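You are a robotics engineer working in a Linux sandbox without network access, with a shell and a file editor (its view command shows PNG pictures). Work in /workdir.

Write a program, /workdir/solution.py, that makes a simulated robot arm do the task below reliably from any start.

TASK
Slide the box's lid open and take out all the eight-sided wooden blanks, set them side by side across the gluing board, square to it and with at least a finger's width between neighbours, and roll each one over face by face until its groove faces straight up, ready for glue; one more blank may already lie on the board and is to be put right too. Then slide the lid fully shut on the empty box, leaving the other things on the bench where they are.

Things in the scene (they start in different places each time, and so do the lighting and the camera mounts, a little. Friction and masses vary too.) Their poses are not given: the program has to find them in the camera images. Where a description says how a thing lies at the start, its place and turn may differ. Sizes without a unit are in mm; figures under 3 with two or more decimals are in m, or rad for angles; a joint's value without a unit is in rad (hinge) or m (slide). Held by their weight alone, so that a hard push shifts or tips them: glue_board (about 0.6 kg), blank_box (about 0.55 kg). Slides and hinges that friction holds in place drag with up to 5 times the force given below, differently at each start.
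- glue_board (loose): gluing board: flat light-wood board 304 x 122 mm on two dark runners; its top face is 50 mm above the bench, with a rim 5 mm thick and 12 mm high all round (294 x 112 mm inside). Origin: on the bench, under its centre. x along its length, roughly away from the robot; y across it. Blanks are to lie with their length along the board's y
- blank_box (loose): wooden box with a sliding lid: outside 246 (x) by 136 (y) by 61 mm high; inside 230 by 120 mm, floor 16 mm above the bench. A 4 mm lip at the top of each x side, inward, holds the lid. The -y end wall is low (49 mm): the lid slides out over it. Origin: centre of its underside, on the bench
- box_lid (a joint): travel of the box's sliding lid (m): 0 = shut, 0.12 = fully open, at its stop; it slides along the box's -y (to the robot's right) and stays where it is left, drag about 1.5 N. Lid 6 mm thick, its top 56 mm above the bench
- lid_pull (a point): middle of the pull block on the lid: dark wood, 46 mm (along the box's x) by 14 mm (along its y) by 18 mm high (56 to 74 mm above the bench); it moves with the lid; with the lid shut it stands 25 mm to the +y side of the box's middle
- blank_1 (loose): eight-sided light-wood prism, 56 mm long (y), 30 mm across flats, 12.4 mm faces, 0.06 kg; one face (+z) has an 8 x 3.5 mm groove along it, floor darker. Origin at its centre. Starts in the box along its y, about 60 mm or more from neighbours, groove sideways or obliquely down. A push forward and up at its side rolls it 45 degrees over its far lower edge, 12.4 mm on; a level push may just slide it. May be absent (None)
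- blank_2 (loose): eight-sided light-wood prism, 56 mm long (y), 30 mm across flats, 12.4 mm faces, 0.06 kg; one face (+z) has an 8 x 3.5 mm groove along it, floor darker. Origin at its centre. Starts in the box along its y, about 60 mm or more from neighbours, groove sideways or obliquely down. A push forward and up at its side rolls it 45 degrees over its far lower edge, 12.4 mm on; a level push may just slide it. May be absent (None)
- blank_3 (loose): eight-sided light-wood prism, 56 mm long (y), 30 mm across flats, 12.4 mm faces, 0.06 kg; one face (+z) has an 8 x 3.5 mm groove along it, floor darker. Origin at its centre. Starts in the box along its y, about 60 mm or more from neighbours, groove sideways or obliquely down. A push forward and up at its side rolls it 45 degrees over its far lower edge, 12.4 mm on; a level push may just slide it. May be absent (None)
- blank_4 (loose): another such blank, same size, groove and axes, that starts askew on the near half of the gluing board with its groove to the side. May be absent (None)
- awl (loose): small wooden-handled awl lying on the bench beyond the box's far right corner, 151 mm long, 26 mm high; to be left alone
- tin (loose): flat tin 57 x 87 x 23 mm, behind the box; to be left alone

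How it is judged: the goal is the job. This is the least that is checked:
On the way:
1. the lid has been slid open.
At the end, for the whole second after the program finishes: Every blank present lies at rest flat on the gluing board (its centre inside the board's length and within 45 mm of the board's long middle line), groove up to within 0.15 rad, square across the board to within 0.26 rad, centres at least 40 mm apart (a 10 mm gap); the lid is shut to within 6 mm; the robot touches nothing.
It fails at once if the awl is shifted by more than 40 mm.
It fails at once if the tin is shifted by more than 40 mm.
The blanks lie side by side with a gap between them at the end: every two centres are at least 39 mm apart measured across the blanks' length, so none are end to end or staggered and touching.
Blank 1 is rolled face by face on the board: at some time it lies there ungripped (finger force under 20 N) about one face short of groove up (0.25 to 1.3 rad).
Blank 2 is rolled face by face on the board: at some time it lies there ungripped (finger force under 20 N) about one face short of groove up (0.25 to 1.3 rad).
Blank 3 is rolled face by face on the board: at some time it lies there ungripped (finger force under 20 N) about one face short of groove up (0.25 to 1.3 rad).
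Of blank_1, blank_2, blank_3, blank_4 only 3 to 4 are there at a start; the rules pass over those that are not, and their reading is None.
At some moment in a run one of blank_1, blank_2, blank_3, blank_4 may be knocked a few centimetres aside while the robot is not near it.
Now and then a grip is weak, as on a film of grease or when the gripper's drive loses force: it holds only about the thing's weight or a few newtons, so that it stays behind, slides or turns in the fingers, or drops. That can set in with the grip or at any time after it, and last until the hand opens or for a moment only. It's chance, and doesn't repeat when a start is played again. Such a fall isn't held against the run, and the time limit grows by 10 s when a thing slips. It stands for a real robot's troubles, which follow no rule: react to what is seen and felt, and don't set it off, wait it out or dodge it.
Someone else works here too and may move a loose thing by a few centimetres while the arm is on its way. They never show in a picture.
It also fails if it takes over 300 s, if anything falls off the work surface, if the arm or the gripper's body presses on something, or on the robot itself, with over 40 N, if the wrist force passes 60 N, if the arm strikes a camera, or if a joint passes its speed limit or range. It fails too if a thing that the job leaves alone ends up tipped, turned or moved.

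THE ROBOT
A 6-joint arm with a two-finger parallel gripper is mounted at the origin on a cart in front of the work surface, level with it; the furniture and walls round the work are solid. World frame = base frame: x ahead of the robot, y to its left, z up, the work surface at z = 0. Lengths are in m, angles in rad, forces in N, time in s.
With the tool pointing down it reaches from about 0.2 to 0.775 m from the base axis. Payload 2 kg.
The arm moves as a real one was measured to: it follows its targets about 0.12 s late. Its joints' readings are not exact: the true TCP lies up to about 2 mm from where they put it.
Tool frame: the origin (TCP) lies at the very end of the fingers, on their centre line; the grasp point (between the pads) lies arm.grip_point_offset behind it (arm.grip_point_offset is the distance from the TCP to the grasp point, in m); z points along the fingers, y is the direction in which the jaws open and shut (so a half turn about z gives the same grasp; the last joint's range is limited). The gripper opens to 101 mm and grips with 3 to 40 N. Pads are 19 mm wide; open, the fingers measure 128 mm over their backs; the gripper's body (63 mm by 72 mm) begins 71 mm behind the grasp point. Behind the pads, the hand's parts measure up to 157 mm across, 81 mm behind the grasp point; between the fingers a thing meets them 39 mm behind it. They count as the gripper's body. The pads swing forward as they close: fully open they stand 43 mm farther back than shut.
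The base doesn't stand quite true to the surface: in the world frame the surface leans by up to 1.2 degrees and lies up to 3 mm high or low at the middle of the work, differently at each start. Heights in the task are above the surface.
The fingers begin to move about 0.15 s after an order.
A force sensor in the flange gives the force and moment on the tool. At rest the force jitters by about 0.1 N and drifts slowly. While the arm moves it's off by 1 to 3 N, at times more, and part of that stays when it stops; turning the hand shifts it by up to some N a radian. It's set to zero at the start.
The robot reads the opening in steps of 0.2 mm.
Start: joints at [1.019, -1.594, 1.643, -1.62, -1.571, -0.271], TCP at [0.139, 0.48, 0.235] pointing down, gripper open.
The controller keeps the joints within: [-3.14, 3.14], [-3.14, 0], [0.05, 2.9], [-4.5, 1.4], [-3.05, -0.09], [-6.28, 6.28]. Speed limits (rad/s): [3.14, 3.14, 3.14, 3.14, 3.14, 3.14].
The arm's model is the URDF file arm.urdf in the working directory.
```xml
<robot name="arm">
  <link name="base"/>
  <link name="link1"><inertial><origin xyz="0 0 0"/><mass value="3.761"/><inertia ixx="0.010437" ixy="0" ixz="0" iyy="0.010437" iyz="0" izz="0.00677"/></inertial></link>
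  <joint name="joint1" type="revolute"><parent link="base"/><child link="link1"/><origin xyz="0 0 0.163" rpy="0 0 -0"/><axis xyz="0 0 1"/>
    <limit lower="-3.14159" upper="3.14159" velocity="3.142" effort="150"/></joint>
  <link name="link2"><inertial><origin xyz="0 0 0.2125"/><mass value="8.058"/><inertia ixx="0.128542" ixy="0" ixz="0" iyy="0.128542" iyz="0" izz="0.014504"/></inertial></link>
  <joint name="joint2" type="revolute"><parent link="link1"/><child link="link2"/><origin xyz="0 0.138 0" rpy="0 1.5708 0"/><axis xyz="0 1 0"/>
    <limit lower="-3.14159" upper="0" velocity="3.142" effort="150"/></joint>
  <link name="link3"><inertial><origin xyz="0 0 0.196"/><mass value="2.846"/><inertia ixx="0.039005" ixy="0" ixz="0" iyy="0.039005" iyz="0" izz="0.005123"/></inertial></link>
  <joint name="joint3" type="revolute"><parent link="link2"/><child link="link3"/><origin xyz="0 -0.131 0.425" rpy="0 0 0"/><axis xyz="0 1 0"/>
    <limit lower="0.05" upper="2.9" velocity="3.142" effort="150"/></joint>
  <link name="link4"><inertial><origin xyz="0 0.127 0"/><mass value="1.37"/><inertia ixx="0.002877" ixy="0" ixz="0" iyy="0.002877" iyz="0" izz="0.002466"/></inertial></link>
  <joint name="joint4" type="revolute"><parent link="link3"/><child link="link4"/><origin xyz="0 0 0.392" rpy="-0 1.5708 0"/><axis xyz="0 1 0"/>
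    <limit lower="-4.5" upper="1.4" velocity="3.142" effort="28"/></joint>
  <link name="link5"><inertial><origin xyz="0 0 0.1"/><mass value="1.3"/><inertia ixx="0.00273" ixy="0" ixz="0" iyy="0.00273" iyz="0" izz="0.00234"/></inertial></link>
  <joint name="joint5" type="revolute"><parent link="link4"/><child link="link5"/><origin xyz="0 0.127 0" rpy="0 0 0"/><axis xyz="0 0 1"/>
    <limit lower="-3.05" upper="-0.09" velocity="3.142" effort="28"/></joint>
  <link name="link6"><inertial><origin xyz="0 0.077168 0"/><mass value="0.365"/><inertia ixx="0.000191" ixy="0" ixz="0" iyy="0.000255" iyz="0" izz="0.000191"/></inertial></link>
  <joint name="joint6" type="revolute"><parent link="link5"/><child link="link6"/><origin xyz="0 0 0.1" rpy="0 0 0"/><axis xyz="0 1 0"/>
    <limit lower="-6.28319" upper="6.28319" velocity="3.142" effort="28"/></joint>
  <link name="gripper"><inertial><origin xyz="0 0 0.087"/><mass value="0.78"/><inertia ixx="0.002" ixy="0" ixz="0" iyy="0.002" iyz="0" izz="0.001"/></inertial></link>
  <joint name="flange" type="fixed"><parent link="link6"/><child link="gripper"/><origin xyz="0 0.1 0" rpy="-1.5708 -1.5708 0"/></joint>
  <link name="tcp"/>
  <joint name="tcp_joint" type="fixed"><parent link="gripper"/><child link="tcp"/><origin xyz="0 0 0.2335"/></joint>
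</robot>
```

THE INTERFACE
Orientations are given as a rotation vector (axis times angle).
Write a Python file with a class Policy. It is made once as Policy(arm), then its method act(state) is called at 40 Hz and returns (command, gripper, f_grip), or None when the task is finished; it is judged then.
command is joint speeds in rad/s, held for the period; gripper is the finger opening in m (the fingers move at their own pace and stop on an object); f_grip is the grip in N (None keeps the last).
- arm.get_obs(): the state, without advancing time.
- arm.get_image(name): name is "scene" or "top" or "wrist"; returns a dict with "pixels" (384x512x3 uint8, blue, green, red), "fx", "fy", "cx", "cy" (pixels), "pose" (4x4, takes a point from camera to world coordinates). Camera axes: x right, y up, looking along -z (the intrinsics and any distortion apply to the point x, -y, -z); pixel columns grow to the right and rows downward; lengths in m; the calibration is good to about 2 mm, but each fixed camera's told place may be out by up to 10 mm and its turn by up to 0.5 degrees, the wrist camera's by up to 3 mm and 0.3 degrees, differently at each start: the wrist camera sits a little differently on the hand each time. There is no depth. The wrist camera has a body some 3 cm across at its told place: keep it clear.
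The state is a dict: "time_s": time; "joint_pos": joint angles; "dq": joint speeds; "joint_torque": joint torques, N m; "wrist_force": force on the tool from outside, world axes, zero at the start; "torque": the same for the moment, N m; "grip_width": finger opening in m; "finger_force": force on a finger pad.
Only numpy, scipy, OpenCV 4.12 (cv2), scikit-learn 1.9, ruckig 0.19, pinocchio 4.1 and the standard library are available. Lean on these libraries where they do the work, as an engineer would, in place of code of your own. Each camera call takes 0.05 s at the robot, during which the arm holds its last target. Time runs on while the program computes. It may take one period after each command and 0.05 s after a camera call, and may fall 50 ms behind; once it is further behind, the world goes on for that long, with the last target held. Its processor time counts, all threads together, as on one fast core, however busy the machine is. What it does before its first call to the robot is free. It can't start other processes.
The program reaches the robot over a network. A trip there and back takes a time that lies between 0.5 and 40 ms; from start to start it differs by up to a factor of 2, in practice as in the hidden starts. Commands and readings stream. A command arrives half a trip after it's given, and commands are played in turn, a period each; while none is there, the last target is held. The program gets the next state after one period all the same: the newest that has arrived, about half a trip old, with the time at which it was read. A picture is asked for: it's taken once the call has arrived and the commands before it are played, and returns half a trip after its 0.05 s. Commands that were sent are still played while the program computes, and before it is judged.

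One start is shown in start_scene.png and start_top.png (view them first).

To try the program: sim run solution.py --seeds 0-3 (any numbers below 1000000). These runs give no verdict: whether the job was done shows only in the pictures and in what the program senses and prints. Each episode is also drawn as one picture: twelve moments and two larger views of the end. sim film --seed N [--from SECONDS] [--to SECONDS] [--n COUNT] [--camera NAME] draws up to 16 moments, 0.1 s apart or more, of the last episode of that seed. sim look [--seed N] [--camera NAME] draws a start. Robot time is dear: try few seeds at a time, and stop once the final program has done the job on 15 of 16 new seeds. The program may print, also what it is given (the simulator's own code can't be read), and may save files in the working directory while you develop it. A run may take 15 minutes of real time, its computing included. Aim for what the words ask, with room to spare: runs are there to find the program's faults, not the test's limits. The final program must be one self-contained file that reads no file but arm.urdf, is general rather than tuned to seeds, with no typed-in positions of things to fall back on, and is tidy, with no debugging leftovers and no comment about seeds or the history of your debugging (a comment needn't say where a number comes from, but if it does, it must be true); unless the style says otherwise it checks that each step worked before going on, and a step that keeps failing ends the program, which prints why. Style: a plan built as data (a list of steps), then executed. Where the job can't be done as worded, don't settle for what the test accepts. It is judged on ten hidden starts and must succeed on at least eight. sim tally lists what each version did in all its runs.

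View /workdir/start_scene.png

View /workdir/start_top.png

```bash
cd /workdir; ls -la; sim --help; cat arm.urdf | head -5; nproc; python3 --version
```

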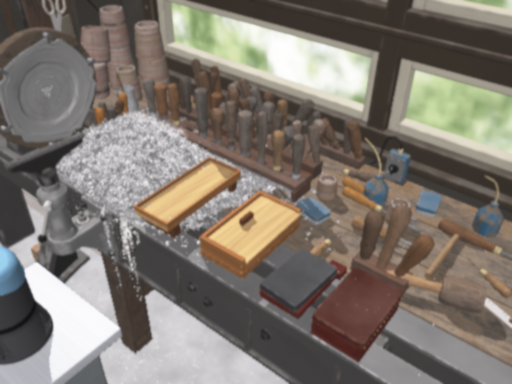

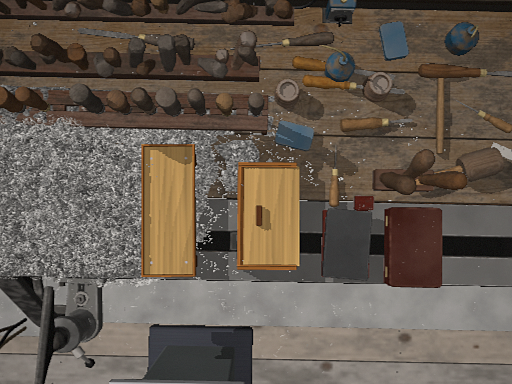

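```text
total 608
drwxr-xr-x  3 agent agent   4096 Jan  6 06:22 .
drwxr-xr-x 23 root  root    4096 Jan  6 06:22 ..
-rw-r--r--  1 agent agent   2854 Jan  1  1970 arm.urdf
drwxr-xr-x  2 agent agent   4096 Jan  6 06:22 pics
-rw-r--r--  1 agent agent 254910 Jan  1  1970 start_scene.png
-rw-r--r--  1 agent agent 344148 Jan  1  1970 start_top.png
usage: sim [-h] {run,look,film,tally} ...

positional arguments:
  {run,look,film,tally}

options:
  -h, --help            show this help message and exit
<robot name="arm">
  <link name="base"/>
  <link name="link1"><inertial><origin xyz="0 0 0"/><mass value="3.761"/><inertia ixx="0.010437" ixy="0" ixz="0" iyy="0.010437" iyz="0" izz="0.00677"/></inertial></link>
  <joint name="joint1" type="revolute"><parent link="base"/><child link="link1"/><origin xyz="0 0 0.163" rpy="0 0 -0"/><axis xyz="0 0 1"/>
    <limit lower="-3.14159" upper="3.14159" velocity="3.142" effort="150"/></joint>
4
Python 3.13.15
```

```bash
cd /workdir; for c in run look film tally; do sim $c --help; done; ls pics; for s in 1 2 3; do sim look --seed $s --camera top; done; sim look --seed 1 --camera wrist; ls pics
```

```text
usage: sim run [-h] [--seeds SEEDS] [--film] program

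positional arguments:
  program

options:
  -h, --help     show this help message and exit
  --seeds SEEDS
  --film
usage: sim look [-h] [--seed SEED] [--camera CAMERA]

options:
  -h, --help       show this help message and exit
  --seed SEED
  --camera CAMERA
usage: sim film [-h] [--seed SEED] [--from START] [--to STOP] [--n N]
                [--camera CAMERA]

options:
  -h, --help       show this help message and exit
  --seed SEED
  --from START
  --to STOP
  --n N
  --camera CAMERA
usage: sim tally [-h] [program]

positional arguments:
  program

options:
  -h, --help  show this help message and exit
picture: /workdir/pics/look_1.png
picture: /workdir/pics/look_2.png
picture: /workdir/pics/look_3.png
picture: /workdir/pics/look_4.png
look_1.png
look_2.png
look_3.png
look_4.png
```

View /workdir/pics/look_1.png

View /workdir/pics/look_2.png

View /workdir/pics/look_3.png

View /workdir/pics/look_4.png

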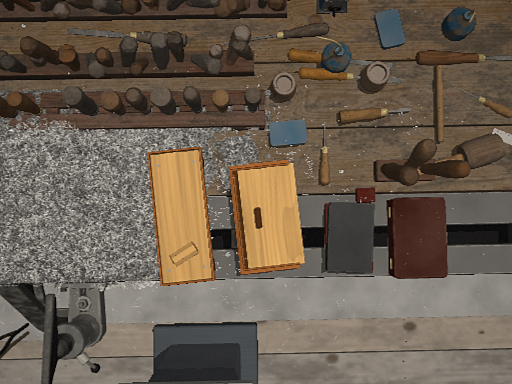

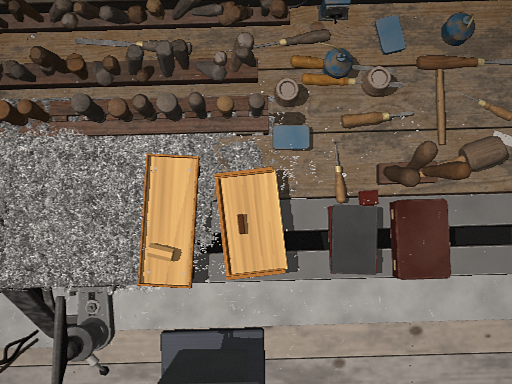

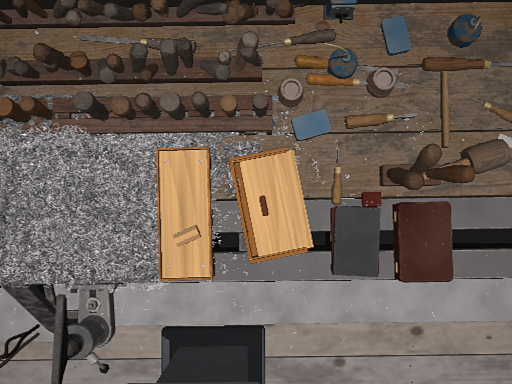

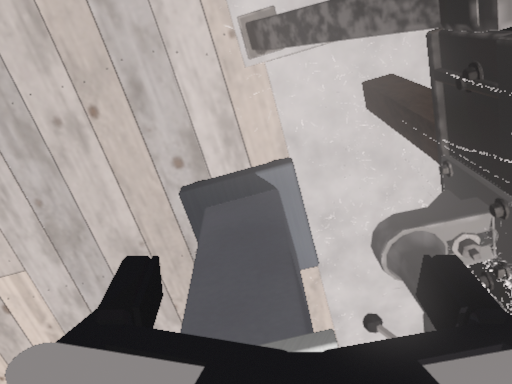

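```bash
cd /workdir; mkdir -p dev data; cat > dev/probe0.py <<'E'
import numpy as np, pickle, time, os
class Policy:
    def __init__(s, arm):
        s.arm=arm
        print([a for a in dir(arm) if not a.startswith('_')], arm.grip_point_offset)
    def act(s, st):
        print(st)
        d={}
        for n in ('scene','top','wrist'):
            im=s.arm.get_image(n); d[n]=im
            print(n,{k:(np.round(v,4) if k!='pixels' else v.shape) for k,v in im.items()})
        d['st']=st
        k=len(os.listdir('/workdir/data'))
        pickle.dump(d,open(f'/workdir/data/p0_{time.time_ns()%10**9}.pkl','wb'))
        return None
E
sim run dev/probe0.py --seeds 0-1; ls data
```

```text
seed 0: ran (1.46 s)
  peaks (forces smoothed over 0.04 s; joint_speed as a share of its limit): {'wrist_N': 0.02, 'joint_speed': 0.0}
  printed:
    ['MotionError', 'get_image', 'get_obs', 'grip_point_offset'] 0.015
    {'time_s': 0.0, 'joint_pos': array([ 1.018704, -1.5939  ,  1.6434  , -1.6203  , -1.5708  , -0.271308]), 'dq': array([ 0.0007933 , -0.00020985, -0.00116884, -0.0007571 , -0.00086735,
           -0.00056136]), 'joint_torque': array([ 3.16954174e-02, -2.18014332e+01, -2.24742836e+01, -2.41049324e+00,
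           -1.67162319e-02,  1.28539702e-02]), 'wrist_force': array([0., 0., 0.]), 'torque': array([-2.99880770e-05, -4.21941824e-04,  2.55236997e-04]), 'finger_force': 0.0, 'grip_width': 0.1008}
    scene {'pixels': (384, 512, 3), 'fx': np.float64(501.2075), 'fy': np.float64(501.2075), 'cx': np.float64(252.5047), 'cy': np.float64(197.8351), 'pose': array([[ 0.6159,  0.5063, -0.6036, -0.1984],
           [-0.7868,  0.3577, -0.5029, -0.838 ],
           [-0.0387,  0.7847,  0.6187,  0.8793],
           [ 0.    ,  0.    ,  0.    ,  1.    ]])}
    top {'pixels': (384, 512, 3), 'fx': np.float64(584.7149), 'fy': np.float64(584.7149), 'cx': np.float64(254.8239), 'cy': np.float64(193.6116), 'pose': array([[-2.0000e-04,  9.9800e-01, -6.2700e-02,  5.3560e-01],
           [-1.0000e+00, -8.0000e-04, -9.8000e-03, -1.6250e-01],
           [-9.9000e-03,  6.2700e-02,  9.9800e-01,  1.3855e+00],
           [ 0.0000e+00,  0.0000e+00,  0.0000e+00,  1.0000e+00]])}
    wrist {'pixels': (384, 512, 3), 'fx': np.float64(399.9222), 'fy': np.float64(399.9222), 'cx': np.float64(249.9761), 'cy': np.float64(190.1671), 'pose': array([[ 9.611e-01,  2.528e-01,  1.113e-01,  1.460e-01],
           [-2.762e-01,  8.785e-01,  3.898e-01,  5.732e-01],
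           [ 8.000e-04, -4.054e-01,  9.141e-01,  4.087e-01],
           [ 0.000e+00,  0.000e+00,  0.000e+00,  1.000e+00]])}
seed 1: ran (1.46 s)
  peaks (forces smoothed over 0.04 s; joint_speed as a share of its limit): {'wrist_N': 0.03, 'joint_speed': 0.0}
  printed:
    ['MotionError', 'get_image', 'get_obs', 'grip_point_offset'] 0.015
    {'time_s': 0.0, 'joint_pos': array([ 1.018704, -1.5939  ,  1.6434  , -1.6203  , -1.5708  , -0.271296]), 'dq': array([-0.00029995,  0.0002475 , -0.00130446, -0.00043105,  0.00133683,
            0.00144608]), 'joint_torque': array([-4.24789353e-01, -2.10499435e+01, -2.25090153e+01, -2.43830109e+00,
            6.26238162e-03,  2.99890805e-02]), 'wrist_force': array([0., 0., 0.]), 'torque': array([0.00489055, 0.00326018, 0.00184281]), 'finger_force': 0.0, 'grip_width': 0.1008}
    scene {'pixels': (384, 512, 3), 'fx': np.float64(501.2075), 'fy': np.float64(501.2075), 'cx': np.float64(252.5047), 'cy': np.float64(197.8351), 'pose': array([[ 0.6274,  0.4962, -0.6002, -0.1661],
           [-0.7786,  0.3857, -0.495 , -0.8076],
           [-0.0141,  0.7779,  0.6283,  0.8961],
           [ 0.    ,  0.    ,  0.    ,  1.    ]])}
    top {'pixels': (384, 512, 3), 'fx': np.float64(584.7149), 'fy': np.float64(584.7149), 'cx': np.float64(254.8239), 'cy': np.float64(193.6116), 'pose': array([[-0.0191,  0.9996, -0.0223,  0.5527],
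           [-0.9998, -0.019 ,  0.0051, -0.1547],
           [ 0.0046,  0.0224,  0.9997,  1.376 ],
           [ 0.    ,  0.    ,  0.    ,  1.    ]])}
    wrist {'pixels': (384, 512, 3), 'fx': np.float64(399.9222), 'fy': np.float64(399.9222), 'cx': np.float64(249.9761), 'cy': np.float64(190.1671), 'pose': array([[ 9.611e-01,  2.528e-01,  1.113e-01,  1.460e-01],
           [-2.762e-01,  8.785e-01,  3.898e-01,  5.732e-01],
           [ 8.000e-04, -4.054e-01,  9.141e-01,  4.087e-01],
           [ 0.000e+00,  0.000e+00,  0.000e+00,  1.000e+00]])}
2 run
p0_377141981.pkl
p0_754881335.pkl
```

```bash
cd /workdir; cat > dev/a.py <<'E'
import numpy as np, pickle, glob, pinocchio as pin, cv2
np.set_printoptions(precision=4,suppress=True)
m=pin.buildModelFromUrdf('arm.urdf'); d=m.createData(); f=m.getFrameId('tcp')
for p in sorted(glob.glob('data/p0*')):
    D=pickle.load(open(p,'rb')); pin.framesForwardKinematics(m,d,D['st']['joint_pos'])
    T=d.oMf[f].homogeneous; print(T); print(np.linalg.inv(T)@D['wrist']['pose'])
    im=D['top']; P=im['pose']
    def bp(u,v,z):
        r=P[:3,:3]@np.array([(u-im['cx'])/im['fx'],-(v-im['cy'])/im['fy'],-1]); return P[:3,3]+r*(z-P[2,3])/r[2]
    print(bp(168,210,.06),bp(268,215,.06),bp(168,125,.06),bp(345,240,.03))
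    cv2.imwrite(p[:-4]+'.png',cv2.resize(im['pixels'][110:310,110:380],None,fx=4,fy=4,interpolation=cv2.INTER_CUBIC))
E
python3 dev/a.py
```

View /workdir/data/p0_377141981.png

```text
[[ 0.2771  0.9608  0.      0.1385]
 [ 0.9608 -0.2771 -0.      0.4804]
 [-0.      0.     -1.      0.235 ]
 [ 0.      0.      0.      1.    ]]
[[ 0.0009  0.9141  0.4054  0.0912]
 [ 1.     -0.0005 -0.0011 -0.0185]
 [-0.0008  0.4054 -0.9141 -0.1737]
 [ 0.      0.      0.      1.    ]]
[0.5817 0.0478 0.06  ] [ 0.5703 -0.1793  0.06  ] [0.7766 0.0495 0.06  ] [ 0.5133 -0.3572  0.03  ]
[[ 0.2771  0.9608  0.      0.1385]
 [ 0.9608 -0.2771 -0.      0.4804]
 [-0.      0.     -1.      0.235 ]
 [ 0.      0.      0.      1.    ]]
[[ 0.0009  0.9141  0.4054  0.0912]
 [ 1.     -0.0005 -0.0011 -0.0185]
 [-0.0008  0.4054 -0.9141 -0.1737]
 [ 0.      0.      0.      1.    ]]
[0.5489 0.0345 0.06  ] [ 0.5334 -0.1901  0.06  ] [0.7405 0.0315 0.06  ] [ 0.4721 -0.3669  0.03  ]
```

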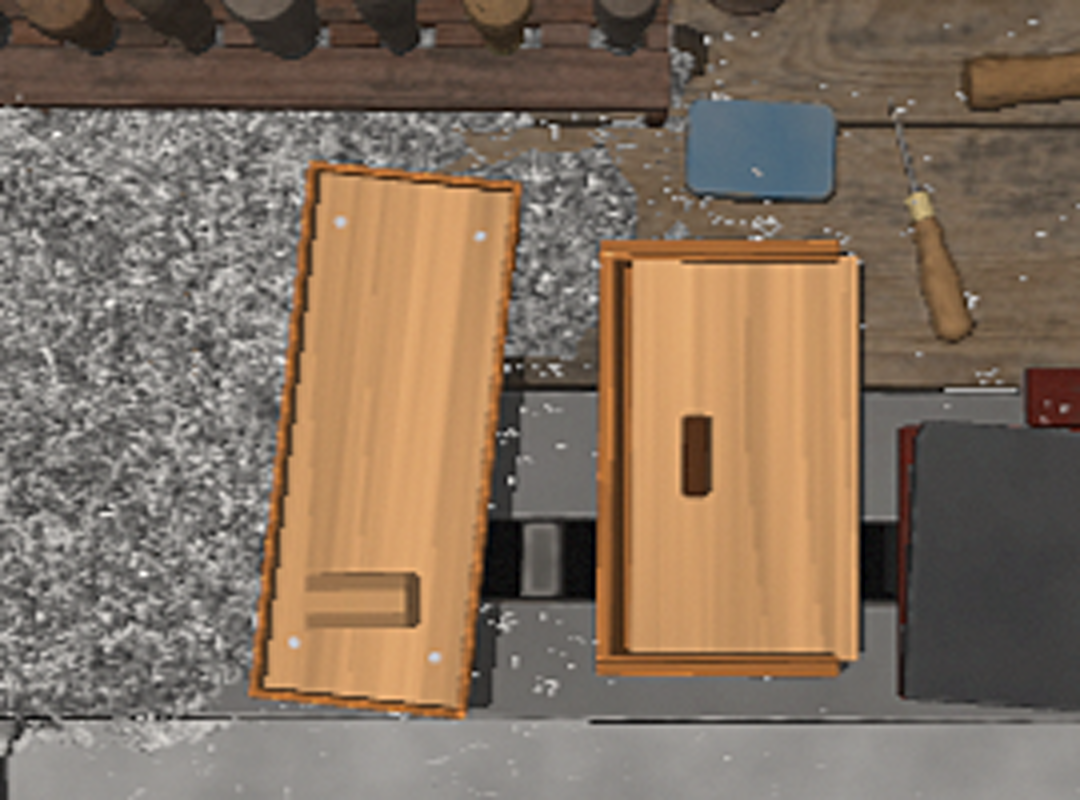

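```bash
cd /workdir; cat > dev/base.py <<'E'
import numpy as np, cv2, pinocchio as pin, pickle, time, os
from scipy.spatial.transform import Rotation as Rot
DT=0.025
np.set_printoptions(precision=4,suppress=True,linewidth=200)
def rz(a): return Rot.from_euler('z',a).as_matrix()
def ry(a): return Rot.from_euler('y',a).as_matrix()
def rx(a): return Rot.from_euler('x',a).as_matrix()
def pose(R,p):
    T=np.eye(4);T[:3,:3]=R;T[:3,3]=p;return T
def down(yaw): # yaw = direction of tool x (camera side)
    return rz(yaw)@np.diag([1.,-1,-1])
def bp(im,uv,z):
    P=im['pose'];uv=np.atleast_2d(uv)
    r=np.c_[(uv[:,0]-im['cx'])/im['fx'],-(uv[:,1]-im['cy'])/im['fy'],-np.ones(len(uv))]@P[:3,:3].T
    return P[:3,3]+r*((z-P[2,3])/r[:,2])[:,None]
def coarse(im):
    hsv=cv2.cvtColor(im['pixels'],cv2.COLOR_BGR2HSV)
    m=cv2.inRange(hsv,(8,90,110),(26,255,255))
    m=cv2.morphologyEx(m,cv2.MORPH_CLOSE,np.ones((3,3)))
    out={}
    for c in cv2.findContours(m,cv2.RETR_EXTERNAL,cv2.CHAIN_APPROX_NONE)[0]:
        if cv2.contourArea(c)<3000: continue
        (x,y),(a,b),t=cv2.minAreaRect((bp(im,c[:,0].astype(float),.06)[:,:2]*1000).astype(np.float32))
        if a<b: a,b,t=b,a,t+90
        t=(t+90)%180-90
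        print('blob',x,y,a,b,t)
        out['board' if a>275 else 'box']=np.array([x/1000,y/1000,np.radians(t)])
    return out
class Base:
    def __init__(s,arm):
        s.arm=arm; s.m=pin.buildModelFromUrdf('arm.urdf'); s.d=s.m.createData(); s.f=s.m.getFrameId('tcp')
        s.gen=None; s.w=0.1; s.fg=30; s.log=[]; s.shots=[]; s.tag=str(time.time_ns()//10**6%10**8)
    def fk(s,q):
        pin.framesForwardKinematics(s.m,s.d,q); return s.d.oMf[s.f].homogeneous.copy()
    def ik(s,T,q):
        q=q.copy()
        for i in range(20):
            A=s.fk(q); e=np.r_[T[:3,3]-A[:3,3],pin.log3(T[:3,:3]@A[:3,:3].T)]
            if np.linalg.norm(e)<1e-6: break
            J=pin.computeFrameJacobian(s.m,s.d,q,s.f,pin.LOCAL_WORLD_ALIGNED)
            q+=np.linalg.solve(J.T@J+1e-6*np.eye(6),J.T@e)
        return q
    def act(s,st):
        s.st=st
        if s.gen is None: s.q=st['joint_pos'].copy(); s.gen=s.run()
        try: q=next(s.gen)
        except StopIteration:
            pickle.dump(dict(shots=s.shots,log=s.log),open(f'/workdir/data/{s.name}_{s.tag}.pkl','wb')); print('saved',s.tag); return None
        v=(q-s.q)/DT; s.q=q
        s.log.append(np.r_[st['time_s'],s.fk(st['joint_pos'])[:3,3],s.fk(q)[:3,3],st['wrist_force'],st['grip_width'],st['finger_force']])
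        return v,s.w,s.fg
    def wait(s,t):
        for i in range(int(round(t/DT))): yield s.q
    def move(s,T,v=0.35,stop=None,lin=False):
        A=s.fk(s.q); dp=T[:3,3]-A[:3,3]; dr=pin.log3(T[:3,:3]@A[:3,:3].T)
        D=np.linalg.norm(dp); a=np.linalg.norm(dr)
        dur=max(D/v*(1 if lin else 1.6),a/1.6*1.6,np.sqrt(D*5.8/2.0),np.sqrt(a*5.8/6),0.1); n=int(dur/DT)+1
        for i in range(1,n+1):
            u=i/n
            if not lin: u=u**3*(10-15*u+6*u*u)
            yield s.ik(pose(pin.exp3(dr*u)@A[:3,:3],A[:3,3]+dp*u),s.q)
            if stop and stop(): return True
    def shot(s,label,cam='wrist'):
        im=s.arm.get_image(cam); im['label']=label; im['T']=s.fk(s.st['joint_pos']); im['w']=s.st['grip_width']; s.shots.append(im); return im
    def campose(s,target,dist,yaw,tilt):
        "tool pose whose camera looks at target, from azimuth yaw, tilt from vertical"
        R=rz(yaw)@ry(tilt-0.4174)@np.diag([1.,-1,-1])
        c=np.array(target)+dist*(rz(yaw)@np.array([np.sin(tilt),0,np.cos(tilt)]))
        return pose(R,c-R@np.array([.0912,-.0185,-.1737]))
    def touch(s,depth,v=0.015,F=3):
        yield from s.wait(.3)
        f0=s.st['wrist_force'].copy(); T=s.fk(s.q); T[2,3]-=depth
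        hit=yield from s.move(T,v,lambda: s.st['wrist_force'][2]-f0[2]>F,True)
        z=s.fk(s.st['joint_pos'])[2,3]
        yield from s.wait(.4)
        print('touch',hit,z,s.fk(s.st['joint_pos'])[:3,3],s.fk(s.q)[2,3],s.st['wrist_force']-f0,s.st['grip_width'])
        return z
E
cat dev/base.py > dev/p1.py; cat >> dev/p1.py <<'E'
class Policy(Base):
    name='p1'
    def run(s):
        c=coarse(s.shot('top0','top')); B=c['board']; X=c['box']
        yield s.q
        for lab,tg,d,yaw,tilt in [('board',[B[0],B[1],.05],.36,B[2]+np.pi/2,.15),('board2',[B[0]-.06,B[1],.06],.27,B[2]+np.pi/2,.7),('box',[X[0],X[1],.05],.33,X[2]+np.pi/2,.15)]:
            yield from s.move(s.campose(tg,d,yaw,tilt)); yield from s.wait(.4); im=s.shot(lab)
        # pull block
        g=im['pixels'][:,:,2]; m=(g<0.55*np.median(g[150:230,200:300])).astype(np.uint8)
        m=cv2.morphologyEx(m,cv2.MORPH_OPEN,np.ones((7,7)))
        n,l,stt,cen=cv2.connectedComponentsWithStats(m)
        P=bp(im,cen,.070); i=np.argmin(np.linalg.norm(P[:,:2]-X[:2]-[0,.02],axis=1)+(stt[:,4]>4000)); p=P[i]; print('pull',p,stt[i])
        R=down(X[2]); ey=rz(X[2])[:,1]
        s.w=0
        a=p-ey*.04
        yield from s.move(pose(R,[a[0],a[1],.10])); yield from s.move(pose(R,[a[0],a[1],.070])); yield from s.wait(.5)
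        z=yield from s.touch(.03)
        yield from s.move(pose(R,[a[0],a[1],.10])); s.w=.04
        yield from s.move(pose(R,[p[0],p[1],.10])); yield from s.wait(.5); s.shot('pullhover')
        yield from s.move(pose(R,[p[0],p[1],z+.003])); s.w=0; yield from s.wait(1.2)
        print('grip',s.st['grip_width'],s.st['finger_force'],s.st['wrist_force'],s.st['time_s'])
        f0=s.st['wrist_force'].copy()
        T=s.fk(s.q); T[:3,3]-=ey*.12
        yield from s.move(T,.04,lambda: np.linalg.norm(s.st['wrist_force']-f0)>20,True)
        yield from s.wait(.4); s.w=.04; yield from s.wait(.7)
        T=s.fk(s.q); T[2,3]=.13; yield from s.move(T); s.w=.1
        for lab,tg,d,yaw,tilt in [('in',[X[0],X[1],.03],.33,X[2]+np.pi/2,.15),('in2',[X[0],X[1],.03],.30,X[2]+np.pi/2,.45),('in3',[X[0],X[1],.03],.30,X[2]+np.pi/2,.6)]:
            yield from s.move(s.campose(tg,d,yaw,tilt)); yield from s.wait(.4); im=s.shot(lab)
        s.shot('top1','top')
E
sim run dev/p1.py --seeds 1-2
cat > dev/show.py <<'E'
import pickle,sys,cv2,numpy as np
D=pickle.load(open(sys.argv[1],'rb'))
ims=[]
for i,s in enumerate(D['shots']):
    if len(sys.argv)>2 and str(i) not in sys.argv[2].split(','): continue
    im=s['pixels'].copy(); cv2.putText(im,f"{i} {s['label']}",(5,15),0,.5,(0,255,0)); ims.append(im)
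while len(ims)%3: ims.append(ims[0]*0)
cv2.imwrite('/workdir/pics/m.png',np.vstack([np.hstack(ims[i:i+3]) for i in range(0,len(ims),3)]))
E
python3 dev/show.py $(ls -t data/p1* | head -1)
```

View /workdir/pics/m.png

```text
seed 1: stopped at 0.05 s: the program stopped with an error, or used up its computing time (0.05 s)
  peaks (forces smoothed over 0.04 s; joint_speed as a share of its limit): {'wrist_N': 0.01, 'joint_speed': 0.0}
  printed:
    Traceback (most recent call last):
      File "/workdir/dev/p1.py", line 46, in act
        try: q=next(s.gen)
               ~~~~^^^^^^^
      File "/workdir/dev/p1.py", line 81, in run
        c=coarse(s.shot('top0','top')); B=c['board']; X=c['box']
                                                        ~^^^^^^^
    KeyError: 'box'
    blob 536.44091796875 -1.1992263793945312 302.9973449707031 138.8496856689453 4.9183783531188965
    blob 553.7522583007812 -209.7269287109375 286.12030029296875 197.33470153808594 5.294907093048096
seed 2: stopped at 0.05 s: the program stopped with an error, or used up its computing time (0.05 s)
  peaks (forces smoothed over 0.04 s; joint_speed as a share of its limit): {'wrist_N': 0.01, 'joint_speed': 0.0}
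  printed:
    Traceback (most recent call last):
      File "/workdir/dev/p1.py", line 46, in act
        try: q=next(s.gen)
               ~~~~^^^^^^^
      File "/workdir/dev/p1.py", line 81, in run
        c=coarse(s.shot('top0','top')); B=c['board']; X=c['box']
                                                        ~^^^^^^^
    KeyError: 'box'
    blob 549.6573486328125 42.06660842895508 305.8348388671875 123.7398910522461 -4.8922271728515625
    blob 586.734375 -256.7509765625 374.64630126953125 324.8119201660156 -84.84256505966187
    blob 968.0289306640625 -386.2820739746094 435.97076416015625 148.1107635498047 -88.77924370765686
2 run
ls: cannot access 'data/p1*': No such file or directory
Traceback (most recent call last):
  File "/workdir/dev/show.py", line 2, in <module>
    D=pickle.load(open(sys.argv[1],'rb'))
                       ~~~~~~~~^^^
IndexError: list index out of range
```

```text
The path /workdir/pics/m.png does not exist. Please provide a valid path.
```

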